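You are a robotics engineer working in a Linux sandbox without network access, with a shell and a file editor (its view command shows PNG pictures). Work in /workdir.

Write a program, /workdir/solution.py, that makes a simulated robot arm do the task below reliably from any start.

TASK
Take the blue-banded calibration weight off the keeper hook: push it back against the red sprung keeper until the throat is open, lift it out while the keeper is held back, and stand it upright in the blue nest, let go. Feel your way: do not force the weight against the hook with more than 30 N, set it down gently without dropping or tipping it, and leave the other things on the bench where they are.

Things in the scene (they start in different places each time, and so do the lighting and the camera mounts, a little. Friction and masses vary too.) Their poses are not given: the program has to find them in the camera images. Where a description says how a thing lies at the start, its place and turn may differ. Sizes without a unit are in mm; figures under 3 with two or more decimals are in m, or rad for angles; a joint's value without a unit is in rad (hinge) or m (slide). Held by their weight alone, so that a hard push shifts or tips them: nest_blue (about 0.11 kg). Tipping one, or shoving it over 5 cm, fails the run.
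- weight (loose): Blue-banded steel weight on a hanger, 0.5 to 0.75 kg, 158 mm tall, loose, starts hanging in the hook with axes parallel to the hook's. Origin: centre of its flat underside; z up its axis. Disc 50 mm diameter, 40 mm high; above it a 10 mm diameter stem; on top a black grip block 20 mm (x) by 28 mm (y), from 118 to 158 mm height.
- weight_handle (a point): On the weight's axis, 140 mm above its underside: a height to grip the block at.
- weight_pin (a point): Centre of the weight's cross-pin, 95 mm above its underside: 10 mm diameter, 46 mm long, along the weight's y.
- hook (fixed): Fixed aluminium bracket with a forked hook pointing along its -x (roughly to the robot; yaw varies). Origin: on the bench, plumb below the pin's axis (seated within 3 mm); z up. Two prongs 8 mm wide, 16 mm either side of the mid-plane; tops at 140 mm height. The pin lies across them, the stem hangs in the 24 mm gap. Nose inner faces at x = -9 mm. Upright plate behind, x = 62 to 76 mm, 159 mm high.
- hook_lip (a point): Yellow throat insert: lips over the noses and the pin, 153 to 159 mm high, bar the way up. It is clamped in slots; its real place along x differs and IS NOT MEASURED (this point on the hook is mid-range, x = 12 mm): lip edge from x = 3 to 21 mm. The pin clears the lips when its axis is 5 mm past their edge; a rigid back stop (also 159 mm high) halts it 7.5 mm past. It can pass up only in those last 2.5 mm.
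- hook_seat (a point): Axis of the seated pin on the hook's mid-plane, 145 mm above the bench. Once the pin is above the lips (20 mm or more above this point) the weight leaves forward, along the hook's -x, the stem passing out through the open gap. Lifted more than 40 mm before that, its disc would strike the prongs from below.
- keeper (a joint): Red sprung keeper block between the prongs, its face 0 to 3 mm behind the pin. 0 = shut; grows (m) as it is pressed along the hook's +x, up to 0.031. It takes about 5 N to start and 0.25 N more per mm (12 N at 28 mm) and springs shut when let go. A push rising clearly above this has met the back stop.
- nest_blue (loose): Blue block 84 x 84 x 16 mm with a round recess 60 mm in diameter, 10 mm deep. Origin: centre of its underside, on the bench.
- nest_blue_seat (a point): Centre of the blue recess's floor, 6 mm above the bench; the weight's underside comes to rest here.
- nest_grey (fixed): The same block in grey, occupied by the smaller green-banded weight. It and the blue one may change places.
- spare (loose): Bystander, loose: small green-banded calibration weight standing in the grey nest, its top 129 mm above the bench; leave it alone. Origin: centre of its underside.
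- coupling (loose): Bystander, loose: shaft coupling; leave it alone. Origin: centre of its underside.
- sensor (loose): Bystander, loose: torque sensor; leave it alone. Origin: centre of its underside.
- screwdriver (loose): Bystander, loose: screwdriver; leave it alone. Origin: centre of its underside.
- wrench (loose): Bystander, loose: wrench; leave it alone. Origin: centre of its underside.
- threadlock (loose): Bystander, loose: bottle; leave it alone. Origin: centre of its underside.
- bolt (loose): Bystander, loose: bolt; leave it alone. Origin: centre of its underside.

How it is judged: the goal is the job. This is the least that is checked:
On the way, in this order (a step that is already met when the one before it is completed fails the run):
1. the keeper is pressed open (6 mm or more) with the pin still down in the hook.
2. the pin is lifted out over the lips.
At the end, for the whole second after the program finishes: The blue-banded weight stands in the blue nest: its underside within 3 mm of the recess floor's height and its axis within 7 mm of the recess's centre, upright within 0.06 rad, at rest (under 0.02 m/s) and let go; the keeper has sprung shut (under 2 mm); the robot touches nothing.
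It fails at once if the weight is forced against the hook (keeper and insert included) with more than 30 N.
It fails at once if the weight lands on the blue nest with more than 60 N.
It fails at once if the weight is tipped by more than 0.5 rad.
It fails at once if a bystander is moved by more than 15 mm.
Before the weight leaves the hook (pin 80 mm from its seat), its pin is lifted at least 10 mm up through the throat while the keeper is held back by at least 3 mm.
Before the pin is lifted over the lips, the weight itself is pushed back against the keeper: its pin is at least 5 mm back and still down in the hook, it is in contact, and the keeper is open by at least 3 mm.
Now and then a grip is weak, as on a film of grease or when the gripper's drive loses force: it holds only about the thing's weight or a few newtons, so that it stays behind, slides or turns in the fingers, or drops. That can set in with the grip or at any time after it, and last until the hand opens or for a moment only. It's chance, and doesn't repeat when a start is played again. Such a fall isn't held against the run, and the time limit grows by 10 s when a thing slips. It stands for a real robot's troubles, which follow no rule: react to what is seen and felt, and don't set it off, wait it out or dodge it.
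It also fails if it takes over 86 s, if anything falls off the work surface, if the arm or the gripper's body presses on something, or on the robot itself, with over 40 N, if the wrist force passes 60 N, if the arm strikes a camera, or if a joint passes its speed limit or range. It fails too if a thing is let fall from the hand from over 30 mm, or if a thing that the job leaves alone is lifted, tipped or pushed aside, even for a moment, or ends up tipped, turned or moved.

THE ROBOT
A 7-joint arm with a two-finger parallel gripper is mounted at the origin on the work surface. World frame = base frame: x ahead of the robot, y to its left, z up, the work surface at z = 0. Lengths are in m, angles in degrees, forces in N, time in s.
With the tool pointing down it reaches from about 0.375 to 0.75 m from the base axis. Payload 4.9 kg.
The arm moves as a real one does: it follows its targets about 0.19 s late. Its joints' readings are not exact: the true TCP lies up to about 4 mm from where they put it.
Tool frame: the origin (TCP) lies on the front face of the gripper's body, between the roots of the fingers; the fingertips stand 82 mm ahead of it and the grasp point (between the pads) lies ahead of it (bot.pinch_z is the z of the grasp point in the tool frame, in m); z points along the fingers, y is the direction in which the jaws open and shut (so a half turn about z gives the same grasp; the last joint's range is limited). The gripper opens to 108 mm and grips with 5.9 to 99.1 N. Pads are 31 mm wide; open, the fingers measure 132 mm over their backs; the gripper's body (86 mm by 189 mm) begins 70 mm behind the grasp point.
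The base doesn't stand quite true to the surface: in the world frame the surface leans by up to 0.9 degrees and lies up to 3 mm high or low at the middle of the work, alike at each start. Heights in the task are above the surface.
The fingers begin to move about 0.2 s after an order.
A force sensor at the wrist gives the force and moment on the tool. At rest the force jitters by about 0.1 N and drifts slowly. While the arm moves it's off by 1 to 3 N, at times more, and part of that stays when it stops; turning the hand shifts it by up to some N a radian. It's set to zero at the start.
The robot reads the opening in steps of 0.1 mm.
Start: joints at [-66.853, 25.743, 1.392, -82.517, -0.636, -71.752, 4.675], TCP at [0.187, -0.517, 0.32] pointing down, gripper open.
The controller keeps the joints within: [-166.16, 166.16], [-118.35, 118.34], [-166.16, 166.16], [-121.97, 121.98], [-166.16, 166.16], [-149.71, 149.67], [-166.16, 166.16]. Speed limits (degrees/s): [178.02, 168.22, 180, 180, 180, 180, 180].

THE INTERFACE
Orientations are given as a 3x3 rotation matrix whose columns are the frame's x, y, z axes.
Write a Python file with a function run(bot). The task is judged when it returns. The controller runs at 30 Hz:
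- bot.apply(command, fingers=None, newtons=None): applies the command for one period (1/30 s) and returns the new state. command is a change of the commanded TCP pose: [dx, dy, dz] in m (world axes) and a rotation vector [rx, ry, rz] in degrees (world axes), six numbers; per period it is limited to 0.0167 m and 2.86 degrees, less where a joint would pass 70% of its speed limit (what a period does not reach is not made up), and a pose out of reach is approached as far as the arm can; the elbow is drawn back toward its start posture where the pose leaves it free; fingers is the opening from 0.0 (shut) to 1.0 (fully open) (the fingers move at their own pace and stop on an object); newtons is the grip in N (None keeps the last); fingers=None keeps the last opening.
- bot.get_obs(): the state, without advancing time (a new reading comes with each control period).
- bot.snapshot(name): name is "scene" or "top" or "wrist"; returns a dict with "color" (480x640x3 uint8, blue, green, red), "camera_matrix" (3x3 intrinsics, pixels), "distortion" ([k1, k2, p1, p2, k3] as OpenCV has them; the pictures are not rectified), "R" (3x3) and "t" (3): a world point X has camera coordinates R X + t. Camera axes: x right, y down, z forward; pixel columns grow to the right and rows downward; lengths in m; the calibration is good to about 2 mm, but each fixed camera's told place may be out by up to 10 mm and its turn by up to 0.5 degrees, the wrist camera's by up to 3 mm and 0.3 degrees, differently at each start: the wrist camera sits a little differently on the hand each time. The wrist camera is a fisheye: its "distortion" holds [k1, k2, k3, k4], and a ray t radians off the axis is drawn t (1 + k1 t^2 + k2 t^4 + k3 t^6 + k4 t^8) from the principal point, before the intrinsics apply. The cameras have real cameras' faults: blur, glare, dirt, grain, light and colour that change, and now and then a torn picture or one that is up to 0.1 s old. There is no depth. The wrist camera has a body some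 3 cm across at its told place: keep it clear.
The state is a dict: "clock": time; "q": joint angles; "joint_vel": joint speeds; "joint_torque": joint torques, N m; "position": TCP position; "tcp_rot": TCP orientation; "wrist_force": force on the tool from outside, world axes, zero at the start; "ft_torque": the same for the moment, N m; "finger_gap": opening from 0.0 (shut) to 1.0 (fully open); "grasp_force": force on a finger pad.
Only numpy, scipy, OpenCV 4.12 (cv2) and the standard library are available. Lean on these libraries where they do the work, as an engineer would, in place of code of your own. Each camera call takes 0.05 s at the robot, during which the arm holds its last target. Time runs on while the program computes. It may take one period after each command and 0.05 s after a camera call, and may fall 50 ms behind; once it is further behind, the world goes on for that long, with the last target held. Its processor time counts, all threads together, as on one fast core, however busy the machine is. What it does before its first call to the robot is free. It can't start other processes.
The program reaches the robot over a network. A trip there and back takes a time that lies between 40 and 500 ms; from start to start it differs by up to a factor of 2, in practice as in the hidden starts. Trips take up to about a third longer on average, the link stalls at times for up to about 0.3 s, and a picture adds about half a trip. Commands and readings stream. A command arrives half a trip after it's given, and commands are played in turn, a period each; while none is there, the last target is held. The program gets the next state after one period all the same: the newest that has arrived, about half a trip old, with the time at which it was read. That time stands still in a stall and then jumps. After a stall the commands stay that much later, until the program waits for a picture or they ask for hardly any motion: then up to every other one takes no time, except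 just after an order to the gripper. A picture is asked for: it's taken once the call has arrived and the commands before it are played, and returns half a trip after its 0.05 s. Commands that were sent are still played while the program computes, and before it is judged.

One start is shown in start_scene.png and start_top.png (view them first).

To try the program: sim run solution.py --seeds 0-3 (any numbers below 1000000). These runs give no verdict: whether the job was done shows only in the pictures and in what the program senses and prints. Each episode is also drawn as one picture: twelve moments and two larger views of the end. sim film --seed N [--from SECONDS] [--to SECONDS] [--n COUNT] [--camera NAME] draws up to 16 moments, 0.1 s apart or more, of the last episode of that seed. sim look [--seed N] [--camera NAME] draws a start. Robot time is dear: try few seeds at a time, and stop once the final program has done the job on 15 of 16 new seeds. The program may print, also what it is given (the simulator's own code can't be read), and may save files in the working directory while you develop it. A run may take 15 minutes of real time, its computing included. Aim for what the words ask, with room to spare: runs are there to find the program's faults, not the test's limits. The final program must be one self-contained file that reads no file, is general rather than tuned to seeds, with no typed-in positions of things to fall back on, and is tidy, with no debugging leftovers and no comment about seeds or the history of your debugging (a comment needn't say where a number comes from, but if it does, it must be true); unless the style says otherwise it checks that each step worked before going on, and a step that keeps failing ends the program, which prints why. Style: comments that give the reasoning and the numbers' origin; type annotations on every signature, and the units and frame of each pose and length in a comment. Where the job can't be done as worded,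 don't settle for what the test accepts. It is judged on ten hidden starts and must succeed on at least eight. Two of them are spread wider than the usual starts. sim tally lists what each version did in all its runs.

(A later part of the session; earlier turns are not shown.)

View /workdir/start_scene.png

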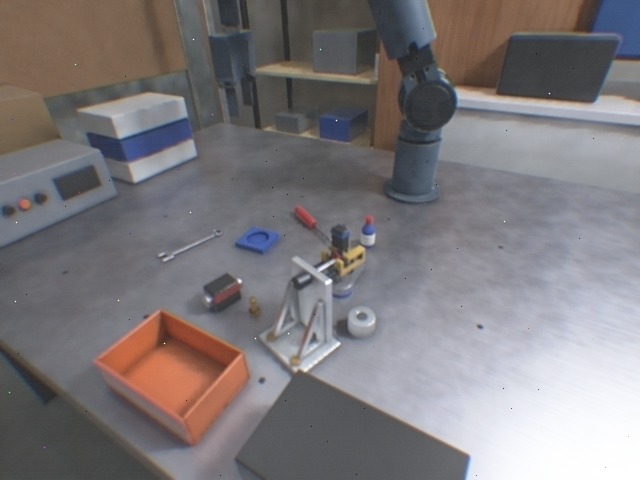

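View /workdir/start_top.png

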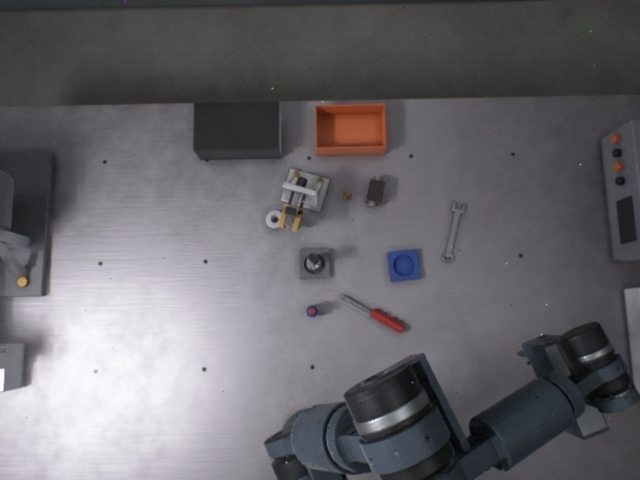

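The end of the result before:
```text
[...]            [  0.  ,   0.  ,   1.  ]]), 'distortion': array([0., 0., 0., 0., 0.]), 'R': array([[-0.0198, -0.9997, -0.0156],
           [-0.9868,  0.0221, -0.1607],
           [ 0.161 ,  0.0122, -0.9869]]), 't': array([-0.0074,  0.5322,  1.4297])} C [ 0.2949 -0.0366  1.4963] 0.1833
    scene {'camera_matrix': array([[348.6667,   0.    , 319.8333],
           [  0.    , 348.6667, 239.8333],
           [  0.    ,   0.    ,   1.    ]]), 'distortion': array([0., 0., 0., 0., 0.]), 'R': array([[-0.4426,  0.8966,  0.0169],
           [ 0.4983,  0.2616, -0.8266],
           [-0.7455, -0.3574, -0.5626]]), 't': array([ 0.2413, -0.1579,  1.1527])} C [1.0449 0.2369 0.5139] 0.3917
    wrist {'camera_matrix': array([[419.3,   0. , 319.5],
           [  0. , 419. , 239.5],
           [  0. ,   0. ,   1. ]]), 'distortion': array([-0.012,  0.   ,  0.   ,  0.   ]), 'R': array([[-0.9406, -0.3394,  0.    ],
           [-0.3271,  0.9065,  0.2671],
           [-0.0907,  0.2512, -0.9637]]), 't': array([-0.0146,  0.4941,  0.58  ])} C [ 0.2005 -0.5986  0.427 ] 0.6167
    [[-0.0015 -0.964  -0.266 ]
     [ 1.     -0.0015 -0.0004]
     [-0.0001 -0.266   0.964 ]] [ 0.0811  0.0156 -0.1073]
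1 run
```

```bash
cd /workdir; python3 -c "
import cv2,numpy as np
I=[cv2.imread(f'pics/look_{i}.png') for i in range(1,7)]
c=[(242,200),(240,220),(252,190),(268,205),(272,225),(215,230)]
T=[cv2.resize(i[y-50:y+50,x-50:x+50],None,fx=5,fy=5,interpolation=cv2.INTER_CUBIC) for i,(x,y) in zip(I,c)]
cv2.imwrite('m.png',np.vstack([np.hstack(T[0:3]),np.hstack(T[3:6])]))
import pickle
s=pickle.load(open('d/p0.pkl','rb'))['top']
def bp(u,v,z):
    d=s['R'].T@np.linalg.inv(s['camera_matrix'])@[u,v,1];C=-s['R'].T@s['t'];return C+d*(z-C[2])/d[2]
print(bp(247,214,.159),bp(238,186,.159),bp(306,246,.016))
"
```

View /workdir/m.png

```text
[0.58381178 0.16566724 0.159     ] [0.658801   0.18930389 0.159     ] [0.51858992 0.02022628 0.016     ]
```

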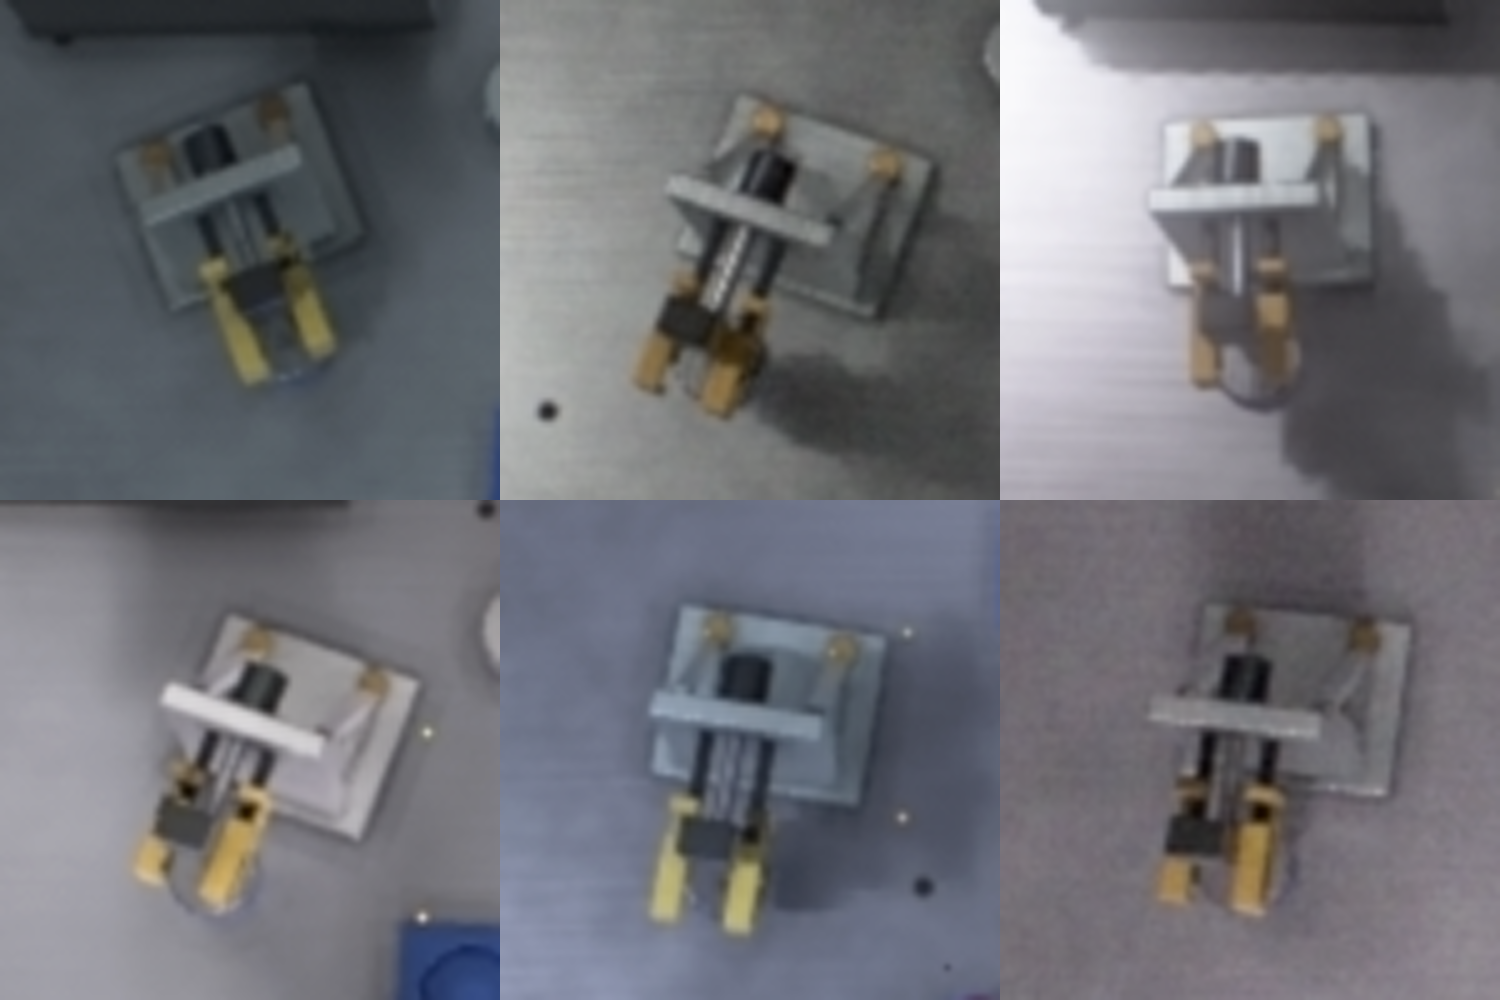

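```bash
cd /workdir; cat > p1.py <<'E'
import numpy as np, pickle, cv2
from scipy.spatial.transform import Rotation as Rot
def down(yaw):
    c,s=np.cos(np.radians(yaw)),np.sin(np.radians(yaw))
    return np.array([[c,s,0],[s,-c,0],[0,0,-1.]])
def run(bot):
    np.set_printoptions(precision=4,suppress=True)
    o=bot.get_obs(); st={'p':o['position'].copy(),'R':o['tcp_rot'].copy()}
    log=[]
    def move(p,R,v=.3,w=60,f=None):
        dp=p-st['p']; rv=Rot.from_matrix(R@st['R'].T).as_rotvec(degrees=True)
        n=int(30*max(.5,1.57*np.linalg.norm(dp)/v,1.57*np.linalg.norm(rv)/w))
        s=np.diff(.5-.5*np.cos(np.linspace(0,np.pi,n+1)))
        for k in s: log.append((st['p'].copy(),bot.apply(np.r_[dp*k,rv*k],f)));st['p']=st['p']+dp*k
        st['R']=R
        for k in range(25): log.append((st['p'].copy(),bot.apply(np.zeros(6))))
        o=log[-1][1];print(o['clock'],o['position']-p,o['q'],o['wrist_force'],o['ft_torque'])
    S=[]
    def snap():
        s=bot.snapshot('wrist');s['obs']=bot.get_obs();S.append(s)
    snap()
    H=np.array([.592,.168,0]);y=17
    move(np.array([.19,-.5,.38]),st['R'])
    for yy,off,z in [(y,-.04,.34),(y,0,.30),(y-90,-.04,.34),(y-90,0,.30),(y-90,-.08,.31),(y+90,0,.30)]:
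        R=down(yy); move(H+R[:,0]*off+[0,0,z],R);snap()
    R=down(-73);move(np.array([.5186,.02,.32]),R,f=.3);snap()
    move(np.array([.5186,.02,.24]),R);snap()
    pickle.dump((S,log),open('d/p1.pkl','wb'))
    I=[s['color'] for s in S]
    cv2.imwrite('m.png',np.vstack([np.hstack(I[0:3]),np.hstack(I[3:6]),np.hstack(I[6:9])]))
E
sim run p1.py --seeds 1
```

View /workdir/m.png

```text
seed 1: ran (29.67 s, 0.12 s of it while the program computed)
  peaks (forces smoothed over 0.04 s; joint_speed as a share of its limit): {'wrist_N': 1.48, 'joint_speed': 0.33}
  printed:
    1.5 [-0.     -0.0002  0.0001] [-66.1613  21.9761   1.8061 -78.5501  -0.6826 -79.5271   5.7193] [ 0.0819 -0.1492  0.0041] [-0.0003  0.0123  0.0038]
    6.25 [-0.     -0.0003  0.0005] [  7.8138  25.3226  18.3027 -79.6499  -7.9668 -76.239    9.3702] [0.005  1.2463 0.1521] [-0.012  -0.0117  0.0168]
    7.8833 [-0.     -0.0002  0.0008] [ 11.8045  32.3557  13.1072 -74.3415  -7.2776 -74.0208   7.9369] [0.2507 1.1012 0.072 ] [ 0.0193 -0.0057  0.0218]
    11.3417 [-0.0001 -0.0002  0.0005] [ 24.4924  34.1923  -2.2657 -65.7123   1.2385 -80.1615  95.412 ] [ 0.0224  0.0792 -0.2274] [ 0.0054 -0.0121  0.0061]
    12.9583 [-0.      0.0001  0.0004] [ 19.5987  34.8228  -0.0366 -70.7959  -0.038  -74.3883  92.5518] [0.0763 0.2426 0.3218] [-0.0195 -0.0038 -0.0041]
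    14.5417 [ 0.0003 -0.0003  0.0004] [ 25.5111  34.4183   2.5571 -69.6121  -1.553  -76.0041 101.0239] [-0.0133  0.2197  0.0302] [-0.0138  0.0125  0.0035]
    20.3917 [ 0.     -0.0001  0.0005] [  8.8555  31.8037  17.8436 -75.5143  -9.6047 -74.1421 -80.1997] [-0.7393  1.225   0.1454] [0.024  0.0182 0.0189]
    26.2167 [ 0.     -0.0001  0.0005] [ 15.8585  25.7291 -13.7436 -84.628    6.2286 -70.3815  74.34  ] [ 0.2848  0.1411 -0.0278] [0.0038 0.0077 0.0121]
    27.825 [ 0.0001 -0.0001  0.0006] [ 12.7705  28.8825  -8.9974 -92.6538   5.0047 -58.8394  75.288 ] [-0.0723  0.1281  0.4116] [ 0.0022  0.0046 -0.0044]
seed 1 drawn, picture: /workdir/pics/film_2_1.png
1 run
```

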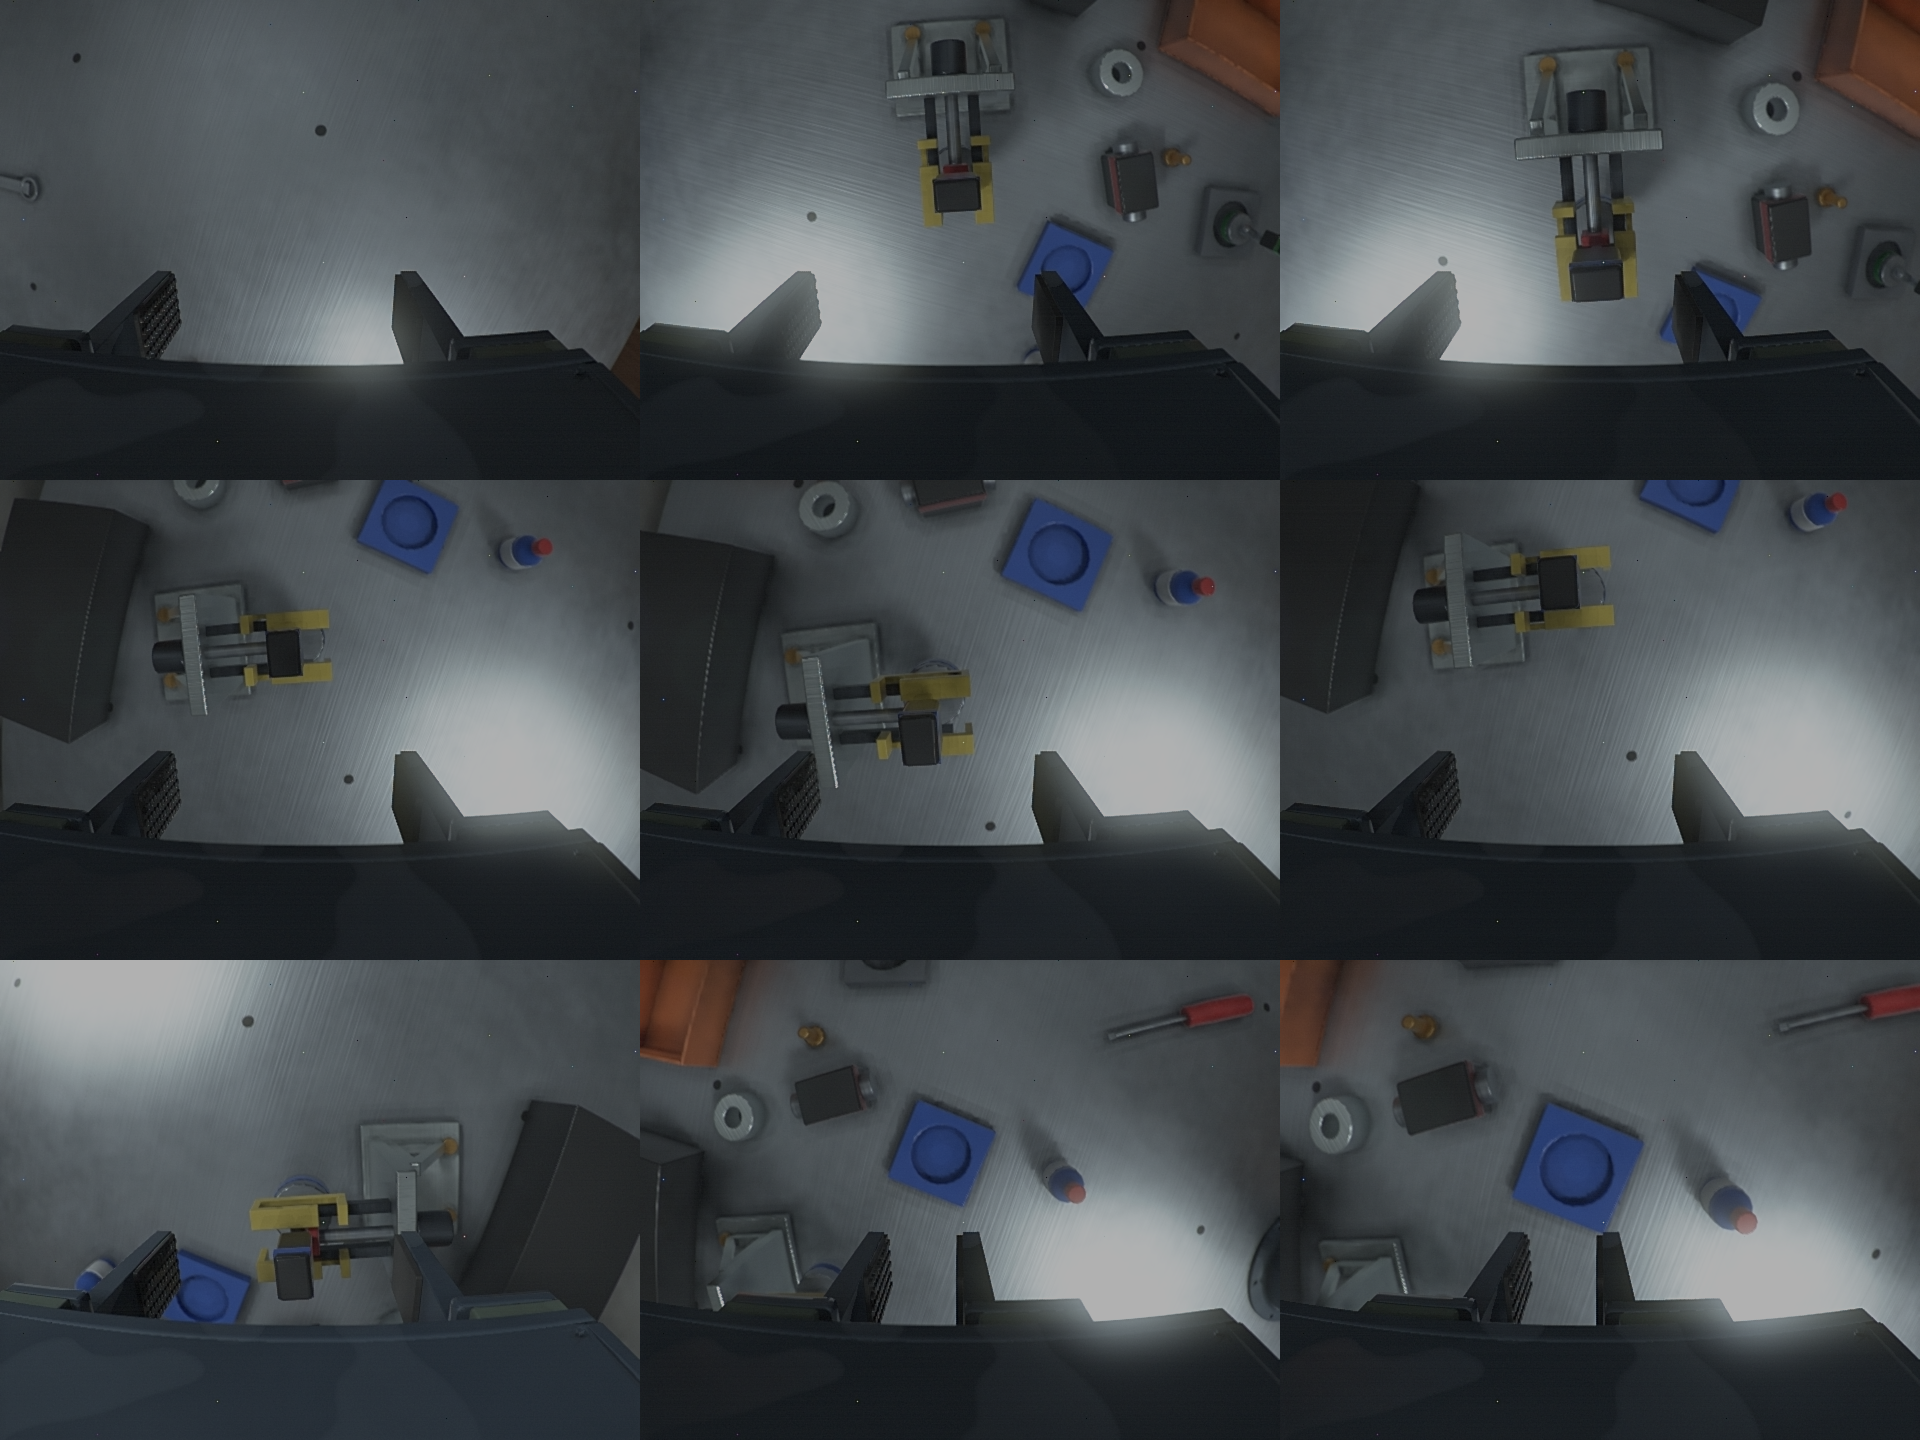

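```bash
cd /workdir; cat > u.py <<'E'
import numpy as np,cv2,pickle
def proj(s,X):
    c=X@s['R'].T+s['t'];K=s['camera_matrix'];D=s['distortion']
    if len(D)==4:
        r=np.hypot(c[...,0],c[...,1]);t=np.arctan2(r,c[...,2]);k=t*(1+D[0]*t*t)/np.maximum(r,1e-9)
    else:k=1/c[...,2]
    return np.stack([c[...,0]*k*K[0,0]+K[0,2],c[...,1]*k*K[1,1]+K[1,2]],-1)
def ortho(s,o,yaw,z,xr,yr,res):
    x,y=np.meshgrid(np.arange(*xr,res),np.arange(yr[1],yr[0],-res))
    c,n=np.cos(np.radians(yaw)),np.sin(np.radians(yaw))
    X=np.stack([o[0]+c*x-n*y,o[1]+n*x+c*y,0*x+z],-1);u=proj(s,X).astype('f4')
    return cv2.remap(s['color'],u[...,0],u[...,1],cv2.INTER_CUBIC)
E
python3 -c "
from u import *
S,log=pickle.load(open('d/p1.pkl','rb'))
T=[]
for s in S[1:7]:
    I=ortho(s,[.592,.168],17,.159,(-.05,.11),(-.055,.055),.0002)
    I=cv2.convertScaleAbs(I,alpha=1.7)
    for x in range(0,800,50):
      for y in range(25,550,50): cv2.circle(I,(x,y),1,(0,0,255) if x==250 or y==275 else (255,255,0),-1)
    T.append(I)
cv2.imwrite('m.png',np.vstack([np.hstack(T[0:2]),np.hstack(T[2:4]),np.hstack(T[4:6])]))
"
```

View /workdir/m.png

View /workdir/pics/film_2_1.png

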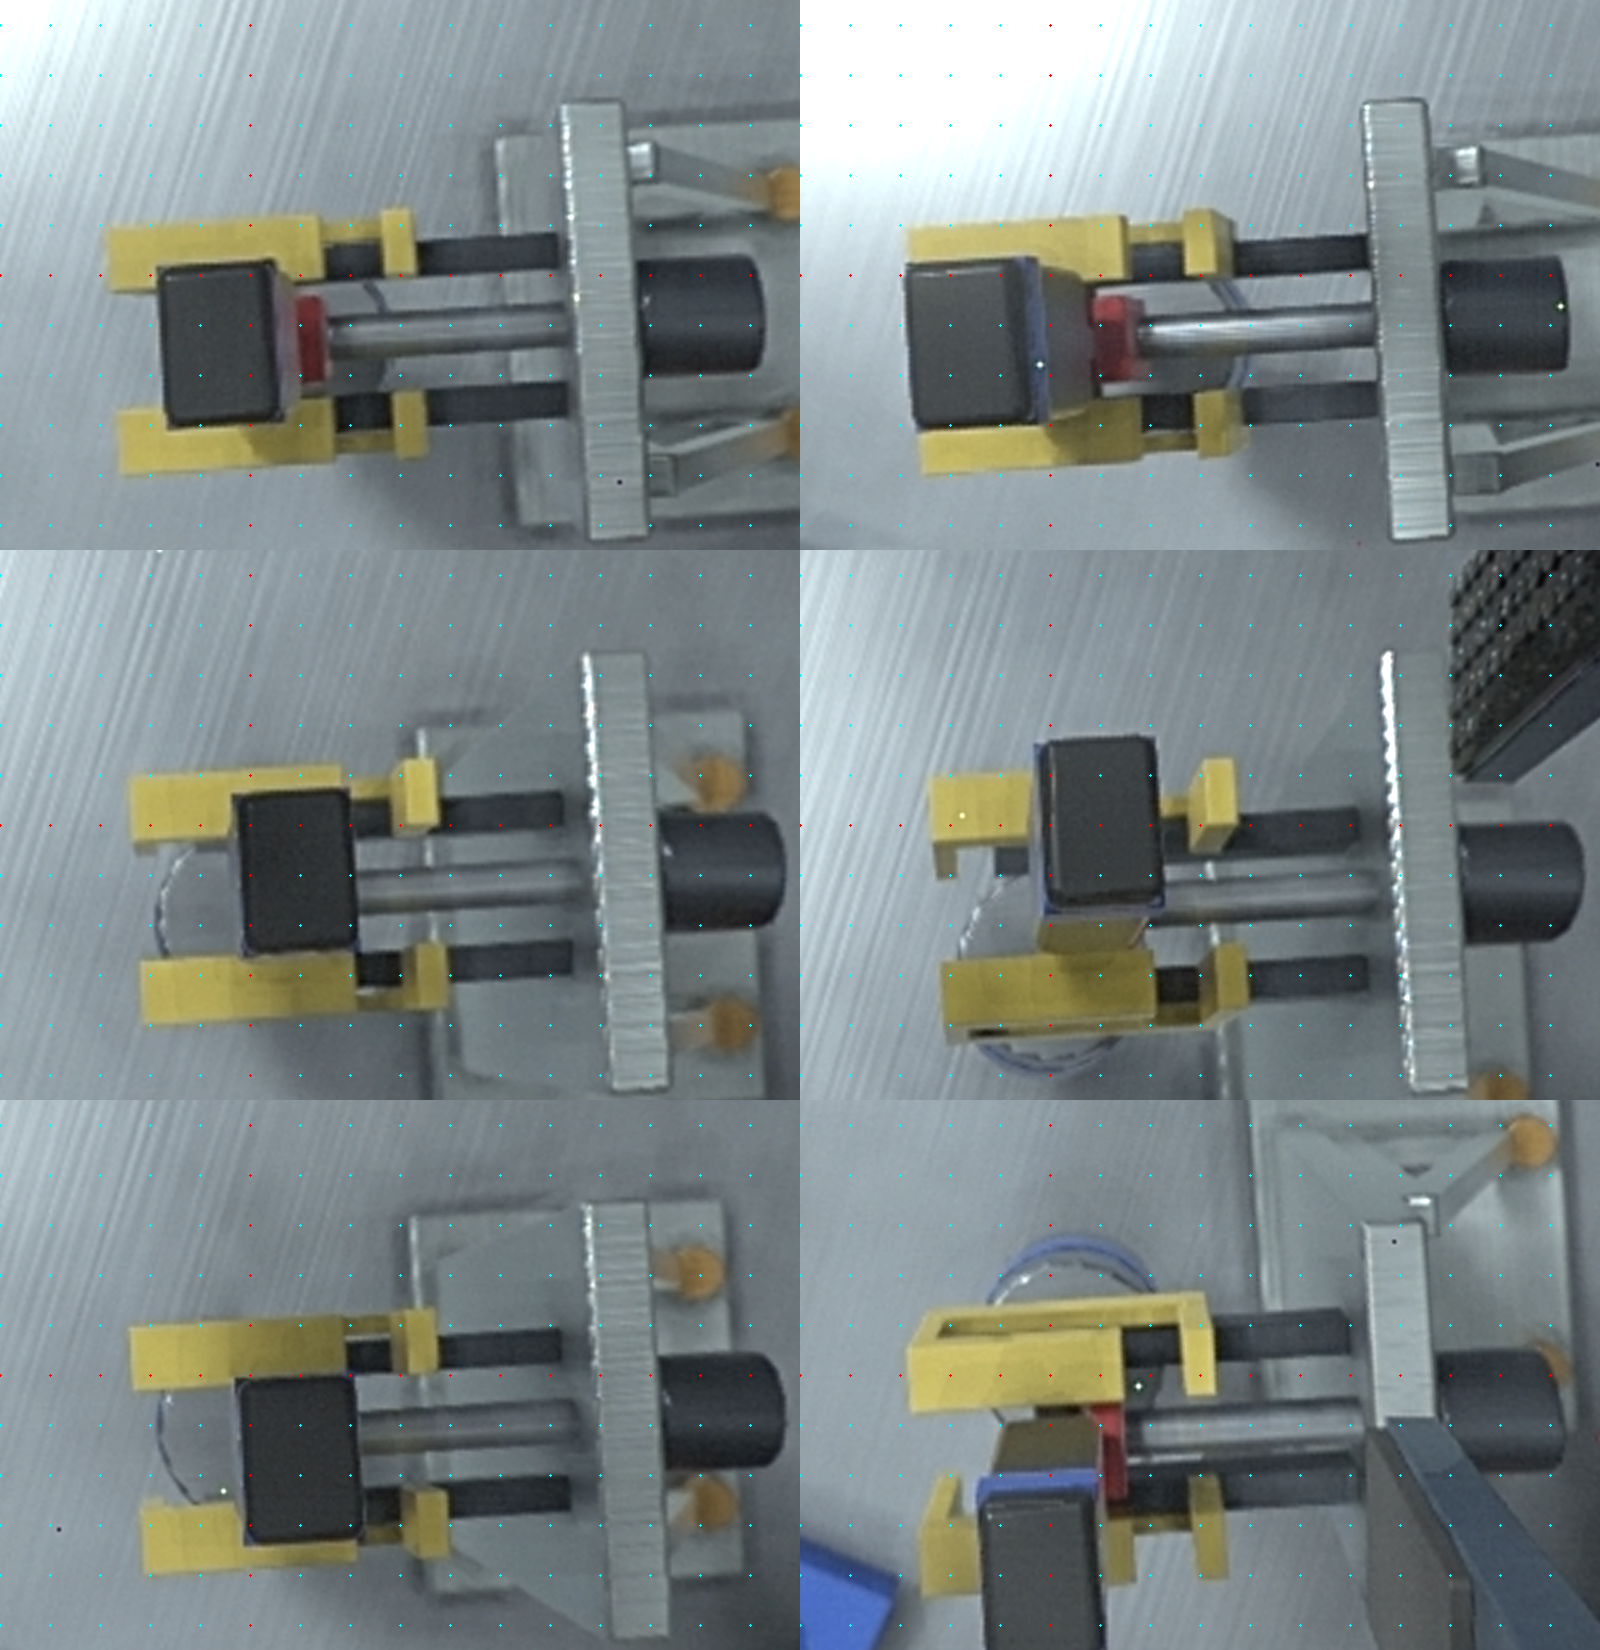

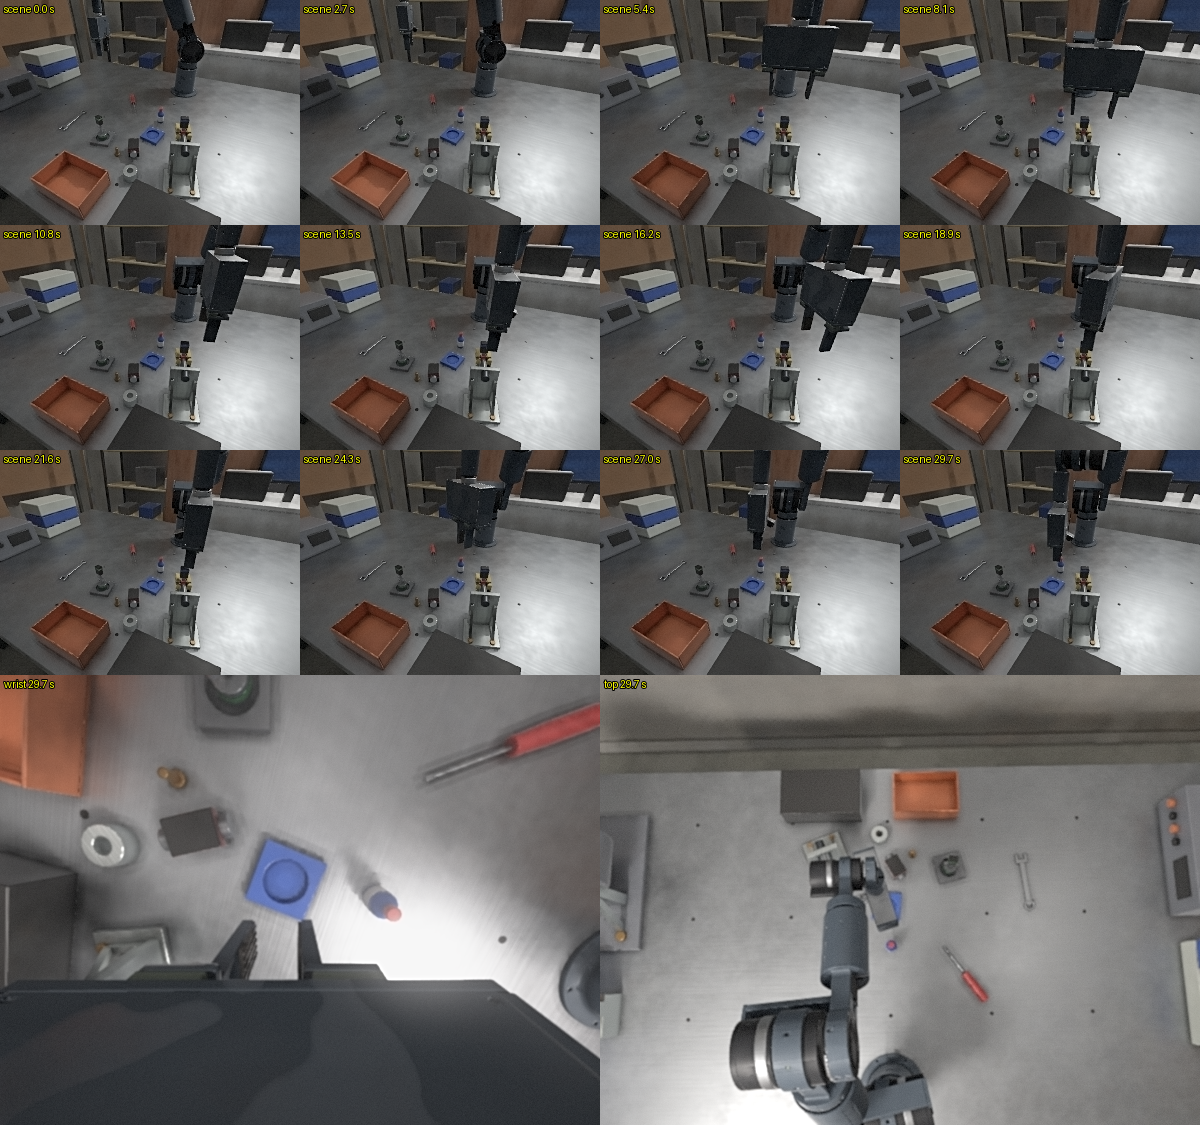

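```bash
cd /workdir; mkdir -p tops; for s in $(seq 10 39); do f=$(sim look --seed $s --camera top | sed 's/picture: //'); mv $f tops/$s.png; done
python3 -c "
import cv2,numpy as np
I=[cv2.imread(f'tops/{i}.png')[120:350,180:500] for i in range(10,40)]
cv2.imwrite('m.png',np.vstack([np.hstack(I[k:k+6]) for k in range(0,30,6)]))"
```

View /workdir/m.png

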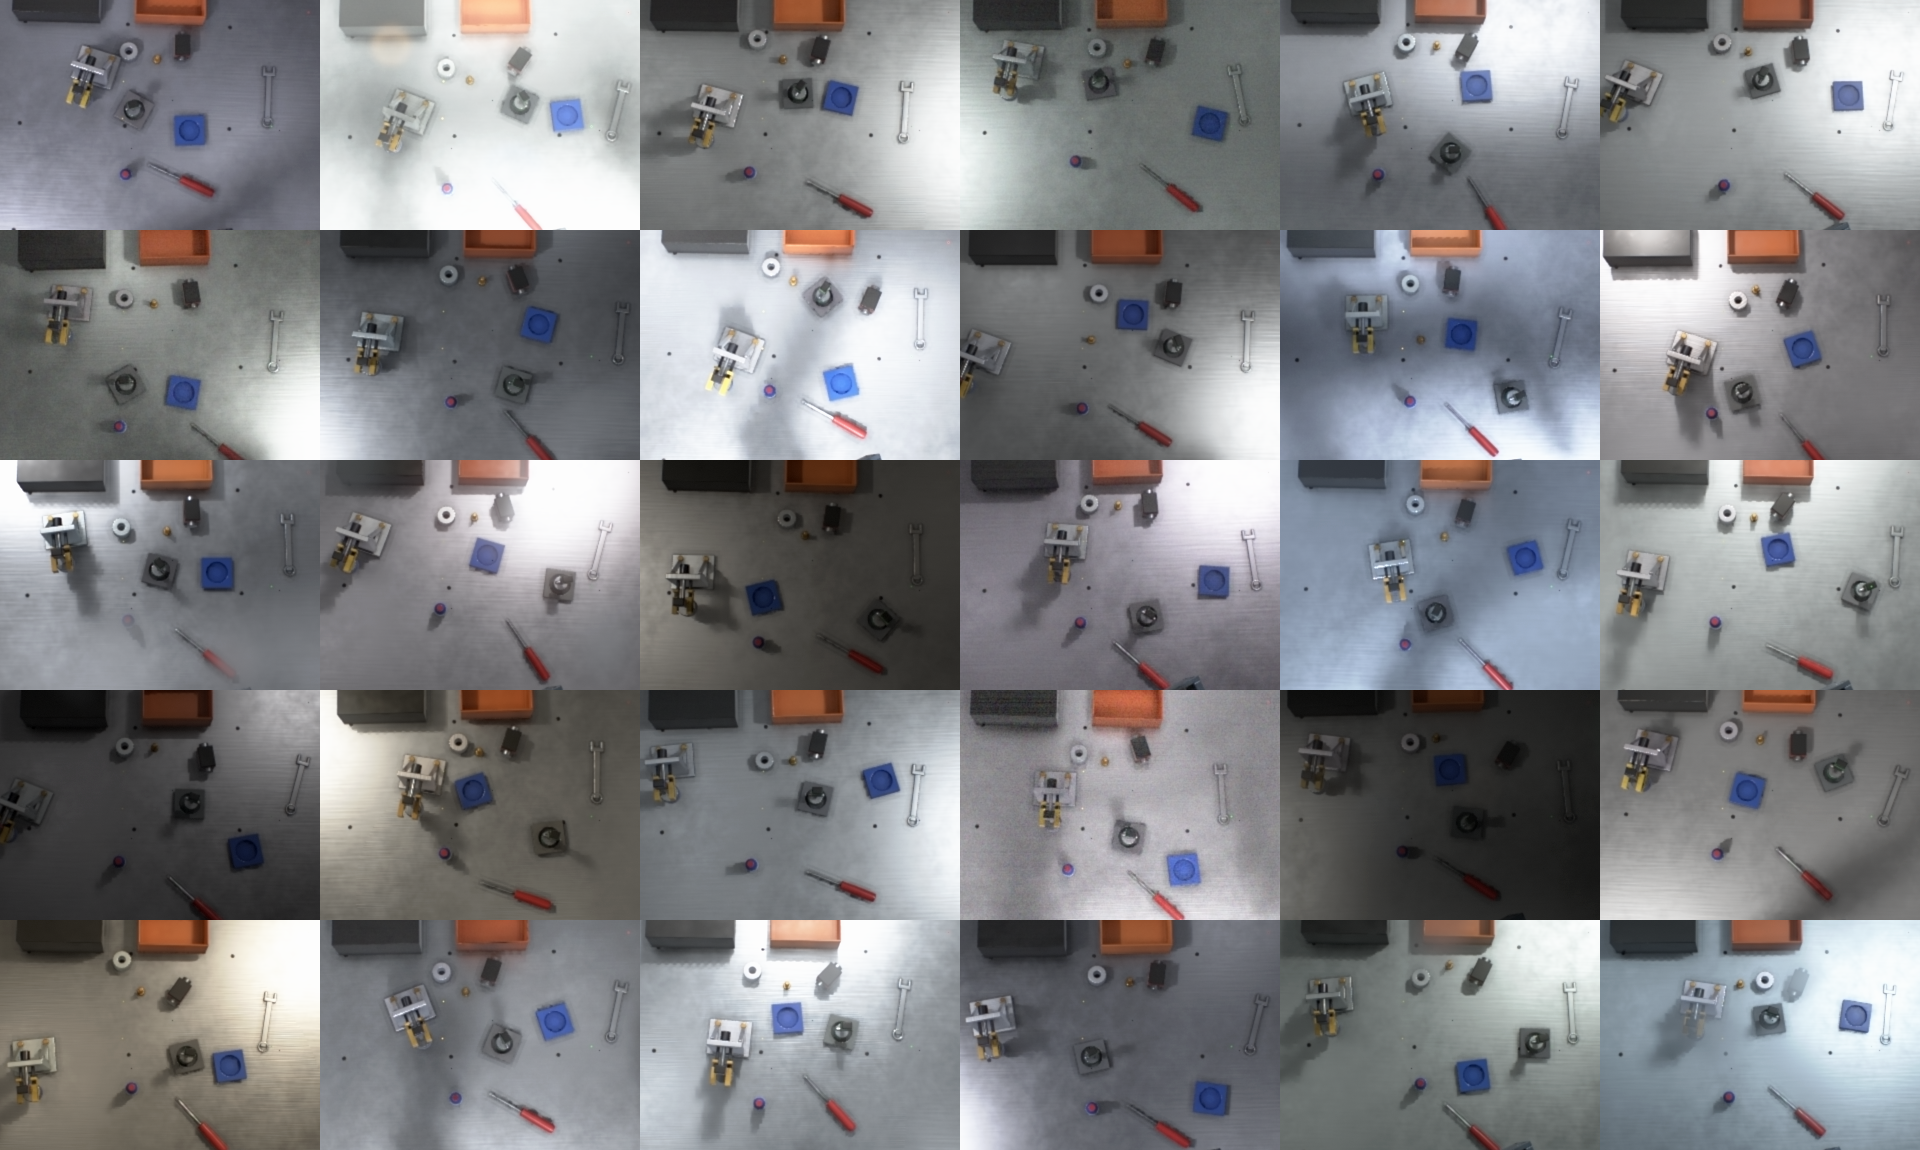

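```bash
cd /workdir; cat > vis.py <<'E'
from __future__ import annotations

from dataclasses import dataclass
from typing import Any, Callable, Iterator

import cv2
import numpy as np
from scipy.optimize import least_squares
from scipy.spatial.transform import Rotation

Array = np.ndarray
Rect = tuple[float, float, float, float]  # x from, x to, y from, y to; m, in a thing's frame

HOOK_TOP = 0.159
BLOCK_TOP = 0.208
NEST_TOP = 0.016

def turn(yaw: float) -> Array:
    """2x2 rotation by yaw (degrees) about the world's z."""
    c, s = np.cos(np.radians(yaw)), np.sin(np.radians(yaw))
    return np.array([[c, -s], [s, c]])


@dataclass
class Fix:
    """Where a flat outline was seen."""
    xy: Array       # its origin, m, world
    z: float        # its height, m, world
    yaw: float      # degrees about the world's z
    score: float    # how well it matched, 0 to 1


class Picture:
    """One camera picture with its calibration."""

    def __init__(self, shot: dict[str, Any]) -> None:
        self.K, self.dist = np.asarray(shot["camera_matrix"]), np.asarray(shot["distortion"])
        self.R, self.t = np.asarray(shot["R"]), np.asarray(shot["t"])
        self.eye = -self.R.T @ self.t  # m, world
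        bgr = cv2.medianBlur(shot["color"], 3).astype(np.float32)  # removes hot pixels
        # Most of every picture is grey bench, so its median gives the light's colour and level.
        self.bgr = bgr / np.maximum(np.median(bgr[::4, ::4].reshape(-1, 3), axis=0), 4).astype(np.float32)

    def grey(self) -> Array:
        return np.log(self.bgr.mean(axis=2) + 0.1)

    def yellow(self) -> Array:
        """Yellowness, whatever the brightness. Red and orange (keeper, bin) score nothing."""
        b, g, r = cv2.split(self.bgr)
        return np.clip((g - b - 0.5 * np.abs(r - g)) / (g + 0.15), 0, 1)

    def blue(self) -> Array:
        b, g, r = cv2.split(self.bgr)
        return np.clip((b - 0.5 * (g + r)) / (b + 0.15), 0, 1)

    def pixels(self, points: Array) -> Array:
        """Pixel positions (..., 2) of points (..., 3; m, world)."""
        cam = points @ self.R.T + self.t
        cam[..., 2] = np.maximum(cam[..., 2], 1e-3)
        flat = cam.reshape(-1, 1, 3)
        if len(self.dist) == 4:
            uv = cv2.fisheye.distortPoints(flat[..., :2] / flat[..., 2:], self.K, self.dist)
        elif self.dist.any():
            uv = cv2.projectPoints(flat, np.zeros(3), np.zeros(3), self.K, self.dist)[0]
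        else:
            uv = (flat / flat[..., 2:]) @ self.K[:2].T
        return uv.reshape(*points.shape[:-1], 2).astype(np.float32)

    def sample(self, image: Array, xy: Array, z: float) -> Array:
        """Values of image at a grid of points xy (rows, columns, 2) on the level z; m, world."""
        uv = self.pixels(np.dstack([xy, np.full(xy.shape[:2], z)]))
        return cv2.remap(image, uv, None, cv2.INTER_LINEAR)


def grid(half_x: float, half_y: float, cell: float) -> Array:
    """Points (rows along y, columns along x, 2; m) of a grid centred on the origin."""
    nx, ny = round(half_x / cell), round(half_y / cell)
    return np.dstack(np.meshgrid(np.arange(-nx, nx + 1), np.arange(-ny, ny + 1))) * cell


@dataclass
class Shape:
    """The flat top of a thing, as the cameras see it from above."""
    colour: Callable[[Picture], Array]   # an image that is high on the thing
    z: float                             # m above the bench
    faces: list[Rect]
    edges: list[Rect]                    # outline pieces x0, y0, x1, y1 (m), anticlockwise
    yaws: Array                          # degrees, world
    size: float                          # half-width of its template, m

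# insert frame: origin on the mid-plane at lip edge
INSERT = Shape(Picture.yellow, HOOK_TOP,
    [(-.042, 0, .012, .025), (-.042, 0, -.025, -.012), (.0125, .0185, .012, .0255), (.0125, .0185, -.0255, -.012)],
    [(-.041, -.025, -.001, -.025), (-.001, .025, -.041, .025),
     (-.042, .024, -.042, .014), (-.042, -.014, -.042, -.024),
     (.0185, .014, .0185, .024), (.0185, -.024, .0185, -.014),
     (.0135, -.0255, .0175, -.0255), (.0175, .0255, .0135, .0255)],
    np.arange(-70, 71, 7.0), 0.054)
def box(x, y, m):
    return [(-x+m, -y, x-m, -y), (x, -y+m, x, y-m), (x-m, y, -x+m, y), (-x, y-m, -x, -y+m)]
NEST = Shape(Picture.blue, NEST_TOP, [(-.042, .042, -.042, .042)], box(.042, .042, .004), np.arange(-45, 45, 7.5), 0.066)


def search(pic: Picture, shape: Shape, centre: Array, half: tuple[float, float], cell: float) -> list[Fix]:
    """Template search on the shape's level within half (m, world x and y) of centre; best first."""
    points = centre + grid(half[0] + shape.size, half[1] + shape.size, cell)
    plan = pic.sample(shape.colour(pic), points, shape.z)
    # A faint checkerboard gives colourless areas some variance, so their noise cannot match.
    plan += (0.03 * (np.indices(plan.shape).sum(axis=0) % 2)).astype(np.float32)
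    patch = grid(shape.size, shape.size, cell)
    scores = []
    for yaw in shape.yaws:
        x, y = np.moveaxis(patch @ turn(yaw), 2, 0)
        inside = np.any([(x > a) & (x < b) & (y > c) & (y < d) for a, b, c, d in shape.faces], axis=0)
        template = cv2.GaussianBlur(inside.astype(np.float32), (0, 0), 0.8)
        scores.append(cv2.matchTemplate(plan, template, cv2.TM_CCOEFF_NORMED))
    best, which = np.max(scores, axis=0), np.argmax(scores, axis=0)
    n, found = len(patch) // 2, []
    for _ in range(3):
        _, score, _, (col, row) = cv2.minMaxLoc(best)
        found.append(Fix(points[row + n, col + n], shape.z, float(shape.yaws[which[row, col]]), score))
        cv2.circle(best, (col, row), n, -1, -1)
    return found


def refine(pic: Picture, shape: Shape, guess: Fix, reaches=(0.006, 0.003, 0.0015), height_sd=0.004) -> Fix:
    """Fit the shape's outline to the picture's edges. The score is the share that fits."""
    model, normal = [], []
    for x0, y0, x1, y1 in shape.edges:
        length = np.hypot(x1 - x0, y1 - y0)
        piece = np.linspace([x0, y0], [x1, y1], round(length / 0.001) + 1)
        model += list(piece)
        normal += [np.array([y1 - y0, x0 - x1]) / length] * len(piece)
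    model, normal = np.array(model), np.array(normal)
    image = cv2.GaussianBlur(shape.colour(pic), (0, 0), 0.7)
    eye, step, noise = pic.eye, 0.0001, 0.0003
    pose = np.array([*guess.xy, guess.z, guess.yaw])
    for reach in reaches:
        level, out = pose[2], normal @ turn(pose[3]).T
        base = pose[:2] + model @ turn(pose[3]).T
        offsets = np.arange(-reach, reach + step / 2, step)
        profile = pic.sample(image, base[:, None] + offsets[:, None] * out[:, None], level)
        fall = -cv2.GaussianBlur(np.gradient(profile, axis=1), (0, 0), 3, sigmaY=1)
        seen = base + offsets[fall.argmax(axis=1), None] * out
        strength = np.maximum(fall.max(axis=1), 0)
        trust = np.clip(strength / (np.percentile(strength, 70) + 1e-9), 0, 1)

        def misfit(p: Array) -> Array:
            on_level = eye[:2] + (seen - eye[:2]) * (eye[2] - p[2]) / (eye[2] - level)
            return (((on_level - p[:2]) @ turn(p[3]) - model) * normal).sum(axis=1)

        pose = least_squares(lambda p: np.r_[trust * misfit(p) / noise, (p[2] - guess.z) / height_sd * 3],
                             pose, loss="soft_l1", x_scale=[1e-3, 1e-3, 1e-3, 1]).x
    good = (np.abs(misfit(pose)) < 0.0007) & (trust > 0.25)
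    return Fix(pose[:2], pose[2], pose[3], float(good.mean()))
E
cat > t1.py <<'E'
from vis import *
import pickle,time
np.set_printoptions(precision=4,suppress=True)
s=pickle.load(open('d/p0.pkl','rb'))['top']
for i in range(10,40):
    s['color']=cv2.imread(f'tops/{i}.png');t=time.process_time();p=Picture(s)
    a=search(p,INSERT,np.array([.55,0]),(.25,.5),.003);b=search(p,NEST,np.array([.55,0]),(.25,.5),.004)
    print(i,a[0].xy,a[0].yaw,np.round([f.score for f in a],2),b[0].xy,np.round([f.score for f in b],2),round(time.process_time()-t,2))
S,log=pickle.load(open('d/p1.pkl','rb'))
for s in S[1:]:
    p=Picture(s)
    for sh in (INSERT,NEST):
        t=time.process_time()
        a=search(p,sh,p.eye[:2],(.15,.15),.002);r=refine(p,sh,a[0]);print(p.eye,np.round([f.score for f in a],2),r,round(time.process_time()-t,2))
E
python3 t1.py
```

```text
10 [0.595 0.132] -21.0 [0.84 0.48 0.44] [ 0.502 -0.156] [0.98 0.4  0.29] 0.06
11 [0.487 0.156] -21.0 [0.72 0.39 0.32] [ 0.542 -0.32 ] [0.98 0.29 0.21] 0.05
12 [0.496 0.177] -21.0 [0.74 0.42 0.39] [ 0.598 -0.192] [0.98 0.37 0.24] 0.05
13 [0.628 0.222] -14.0 [0.69 0.41 0.36] [ 0.518 -0.328] [0.98 0.46 0.41] 0.05
14 [0.52  0.102] 14.0 [0.85 0.43 0.42] [ 0.63 -0.18] [0.97 0.37 0.36] 0.05
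15 [0.562 0.306] -28.0 [0.7  0.39 0.34] [ 0.598 -0.324] [0.98 0.37 0.35] 0.05
16 [0.574 0.192] -7.0 [0.81 0.46 0.41] [ 0.414 -0.136] [0.98 0.42 0.36] 0.05
17 [0.502 0.219] -7.0 [0.75 0.46 0.41] [ 0.606 -0.244] [0.96 0.39 0.34] 0.05
18 [0.448 0.132] -21.0 [0.79 0.44 0.38] [ 0.438 -0.188] [0.98 0.41 0.22] 0.05
19 [0.445 0.339] -21.0 [0.71 0.44 0.42] [ 0.638 -0.116] [0.97 0.46 0.31] 0.05
20 [0.553 0.126] 0.0 [0.83 0.48 0.44] [ 0.578 -0.136] [0.98 0.32 0.15] 0.05
21 [0.451 0.138] -21.0 [0.76 0.45 0.4 ] [ 0.534 -0.196] [0.98 0.38 0.12] 0.05
22 [0.583 0.183] 7.0 [0.8  0.43 0.4 ] [ 0.55  -0.236] [0.96 0.44 0.41] 0.05
23 [0.586 0.276] -21.0 [0.7  0.32 0.29] [ 0.606 -0.096] [0.97 0.36 0.32] 0.05
24 [0.472 0.225] -7.0 [0.71 0.5  0.45] [0.486 0.028] [0.98 0.38 0.35] 0.05
25 [0.55  0.084] -7.0 [0.85 0.45 0.45] [ 0.526 -0.34 ] [0.98 0.35 0.3 ] 0.05
26 [0.502 0.045] 7.0 [0.83 0.46 0.44] [ 0.594 -0.32 ] [0.98 0.38 0.26] 0.05
27 [0.469 0.264] -7.0 [0.74 0.43 0.38] [ 0.622 -0.128] [0.98 0.37 0.25] 0.05
28 [0.481 0.336] -21.0 [0.72 0.42 0.39] [ 0.414 -0.312] [0.97 0.37 0.36] 0.05
29 [0.538 0.108] -7.0 [0.85 0.58 0.45] [ 0.59  -0.056] [0.97 0.33 0.23] 0.05
30 [0.586 0.279] 7.0 [0.77 0.45 0.43] [ 0.614 -0.308] [0.98 0.37 0.35] 0.05
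31 [0.52  0.105] -7.0 [0.82 0.43 0.39] [ 0.362 -0.248] [0.98 0.36 0.31] 0.05
32 [0.616 0.255] -7.0 [0.76 0.46 0.42] [ 0.65  -0.108] [0.96 0.45 0.43] 0.05
33 [0.613 0.249] -14.0 [0.75 0.47 0.41] [ 0.594 -0.04 ] [0.97 0.53 0.34] 0.05
34 [0.4   0.267] 7.0 [0.71 0.53 0.4 ] [ 0.458 -0.268] [0.98 0.47 0.37] 0.05
35 [0.547 0.09 ] 21.0 [0.85 0.45 0.38] [ 0.582 -0.288] [0.97 0.39 0.39] 0.05
36 [0.445 0.129] -7.0 [0.85 0.36 0.34] [ 0.598 -0.04 ] [0.98 0.37 0.34] 0.05
37 [0.514 0.27 ] 14.0 [0.81 0.44 0.37] [ 0.366 -0.32 ] [0.97 0.44 0.32] 0.05
38 [0.574 0.225] 7.0 [0.8  0.36 0.35] [ 0.434 -0.164] [0.98 0.39 0.31] 0.05
39 [0.571 0.096] -7.0 [0.47 0.38 0.35] [ 0.594 -0.348] [0.96 0.37 0.3 ] 0.05
[0.6357 0.1649 0.4478] [0.88 0.43 0.4 ] Fix(xy=array([0.6105, 0.1605]), z=np.float64(0.16032403271675363), yaw=np.float64(21.01020368470704), score=0.8382352941176471) 0.03
[0.6357 0.1649 0.4478] [0.75 0.23 0.2 ] Fix(xy=array([0.5274, 0.0147]), z=np.float64(0.03575592273461837), yaw=np.float64(-5.903245946049947), score=0.7142857142857143) 0.03
[0.674  0.1766 0.408 ] [0.84 0.4  0.37] Fix(xy=array([0.61  , 0.1604]), z=np.float64(0.15849520769612765), yaw=np.float64(20.80791897791963), score=0.7573529411764706) 0.03
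[0.674  0.1766 0.408 ] [0.33 0.29 0.28] Fix(xy=array([0.7838, 0.1188]), z=np.float64(0.009603177734533275), yaw=np.float64(21.729805831068386), score=0.4577922077922078) 0.03
[0.5891 0.1241 0.4478] [0.86 0.43 0.38] Fix(xy=array([0.6145, 0.1614]), z=np.float64(0.16142652882432337), yaw=np.float64(20.664021487266748), score=0.7867647058823529) 0.03
[0.5891 0.1241 0.4478] [0.98 0.19 0.1 ] Fix(xy=array([0.529, 0.011]), z=np.float64(0.02528222558038532), yaw=np.float64(-5.6923535486447845), score=0.8506493506493507) 0.02
[0.6008 0.086  0.4078] [0.76 0.44 0.34] Fix(xy=array([0.6152, 0.1578]), z=np.float64(0.16746782148652659), yaw=np.float64(20.508800103094966), score=0.5955882352941176) 0.03
[0.6008 0.086  0.4078] [0.99 0.12 0.09] Fix(xy=array([0.5287, 0.0088]), z=np.float64(0.021510236206428328), yaw=np.float64(-5.853859747180238), score=0.9935064935064936) 0.03
[0.5776 0.1623 0.4179] [0.85 0.41 0.36] Fix(xy=array([0.6145, 0.1617]), z=np.float64(0.16045448634753573), yaw=np.float64(20.547289085748186), score=0.7941176470588235) 0.03
[0.5776 0.1623 0.4179] [0.66 0.21 0.14] Fix(xy=array([0.5255, 0.014 ]), z=np.float64(0.010256212437223376), yaw=np.float64(-13.19725988728216), score=0.2532467532467532) 0.03
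[0.5832 0.2499 0.4078] [0.68 0.32 0.3 ] Fix(xy=array([0.6094, 0.1641]), z=np.float64(0.16196451103563947), yaw=np.float64(20.013683996249064), score=0.5) 0.03
[0.5832 0.2499 0.4078] [0.25 0.19 0.16] Fix(xy=array([0.5807, 0.188 ]), z=np.float64(0.014361103627925233), yaw=np.float64(20.481678433659702), score=0.30844155844155846) 0.03
[ 0.5274 -0.0621  0.4278] [0.36 0.31 0.3 ] Fix(xy=array([ 0.6644, -0.0947]), z=np.float64(0.14479268778146975), yaw=np.float64(-7.12464605600613), score=0.2647058823529412) 0.03
[ 0.5274 -0.0621  0.4278] [0.99 0.3  0.22] Fix(xy=array([0.5265, 0.006 ]), z=np.float64(0.02055840168080103), yaw=np.float64(-5.8097754038825755), score=0.8993506493506493) 0.02
[ 0.5274 -0.0621  0.3479] [0.42 0.39 0.36] Fix(xy=array([ 0.6359, -0.0504]), z=np.float64(0.15177799243150017), yaw=np.float64(-5.798807077361129), score=0.36764705882352944) 0.03
[ 0.5274 -0.0621  0.3479] [0.99 0.27 0.05] Fix(xy=array([0.5264, 0.0061]), z=np.float64(0.019042589983492134), yaw=np.float64(-5.593464487877455), score=0.987012987012987) 0.02
```

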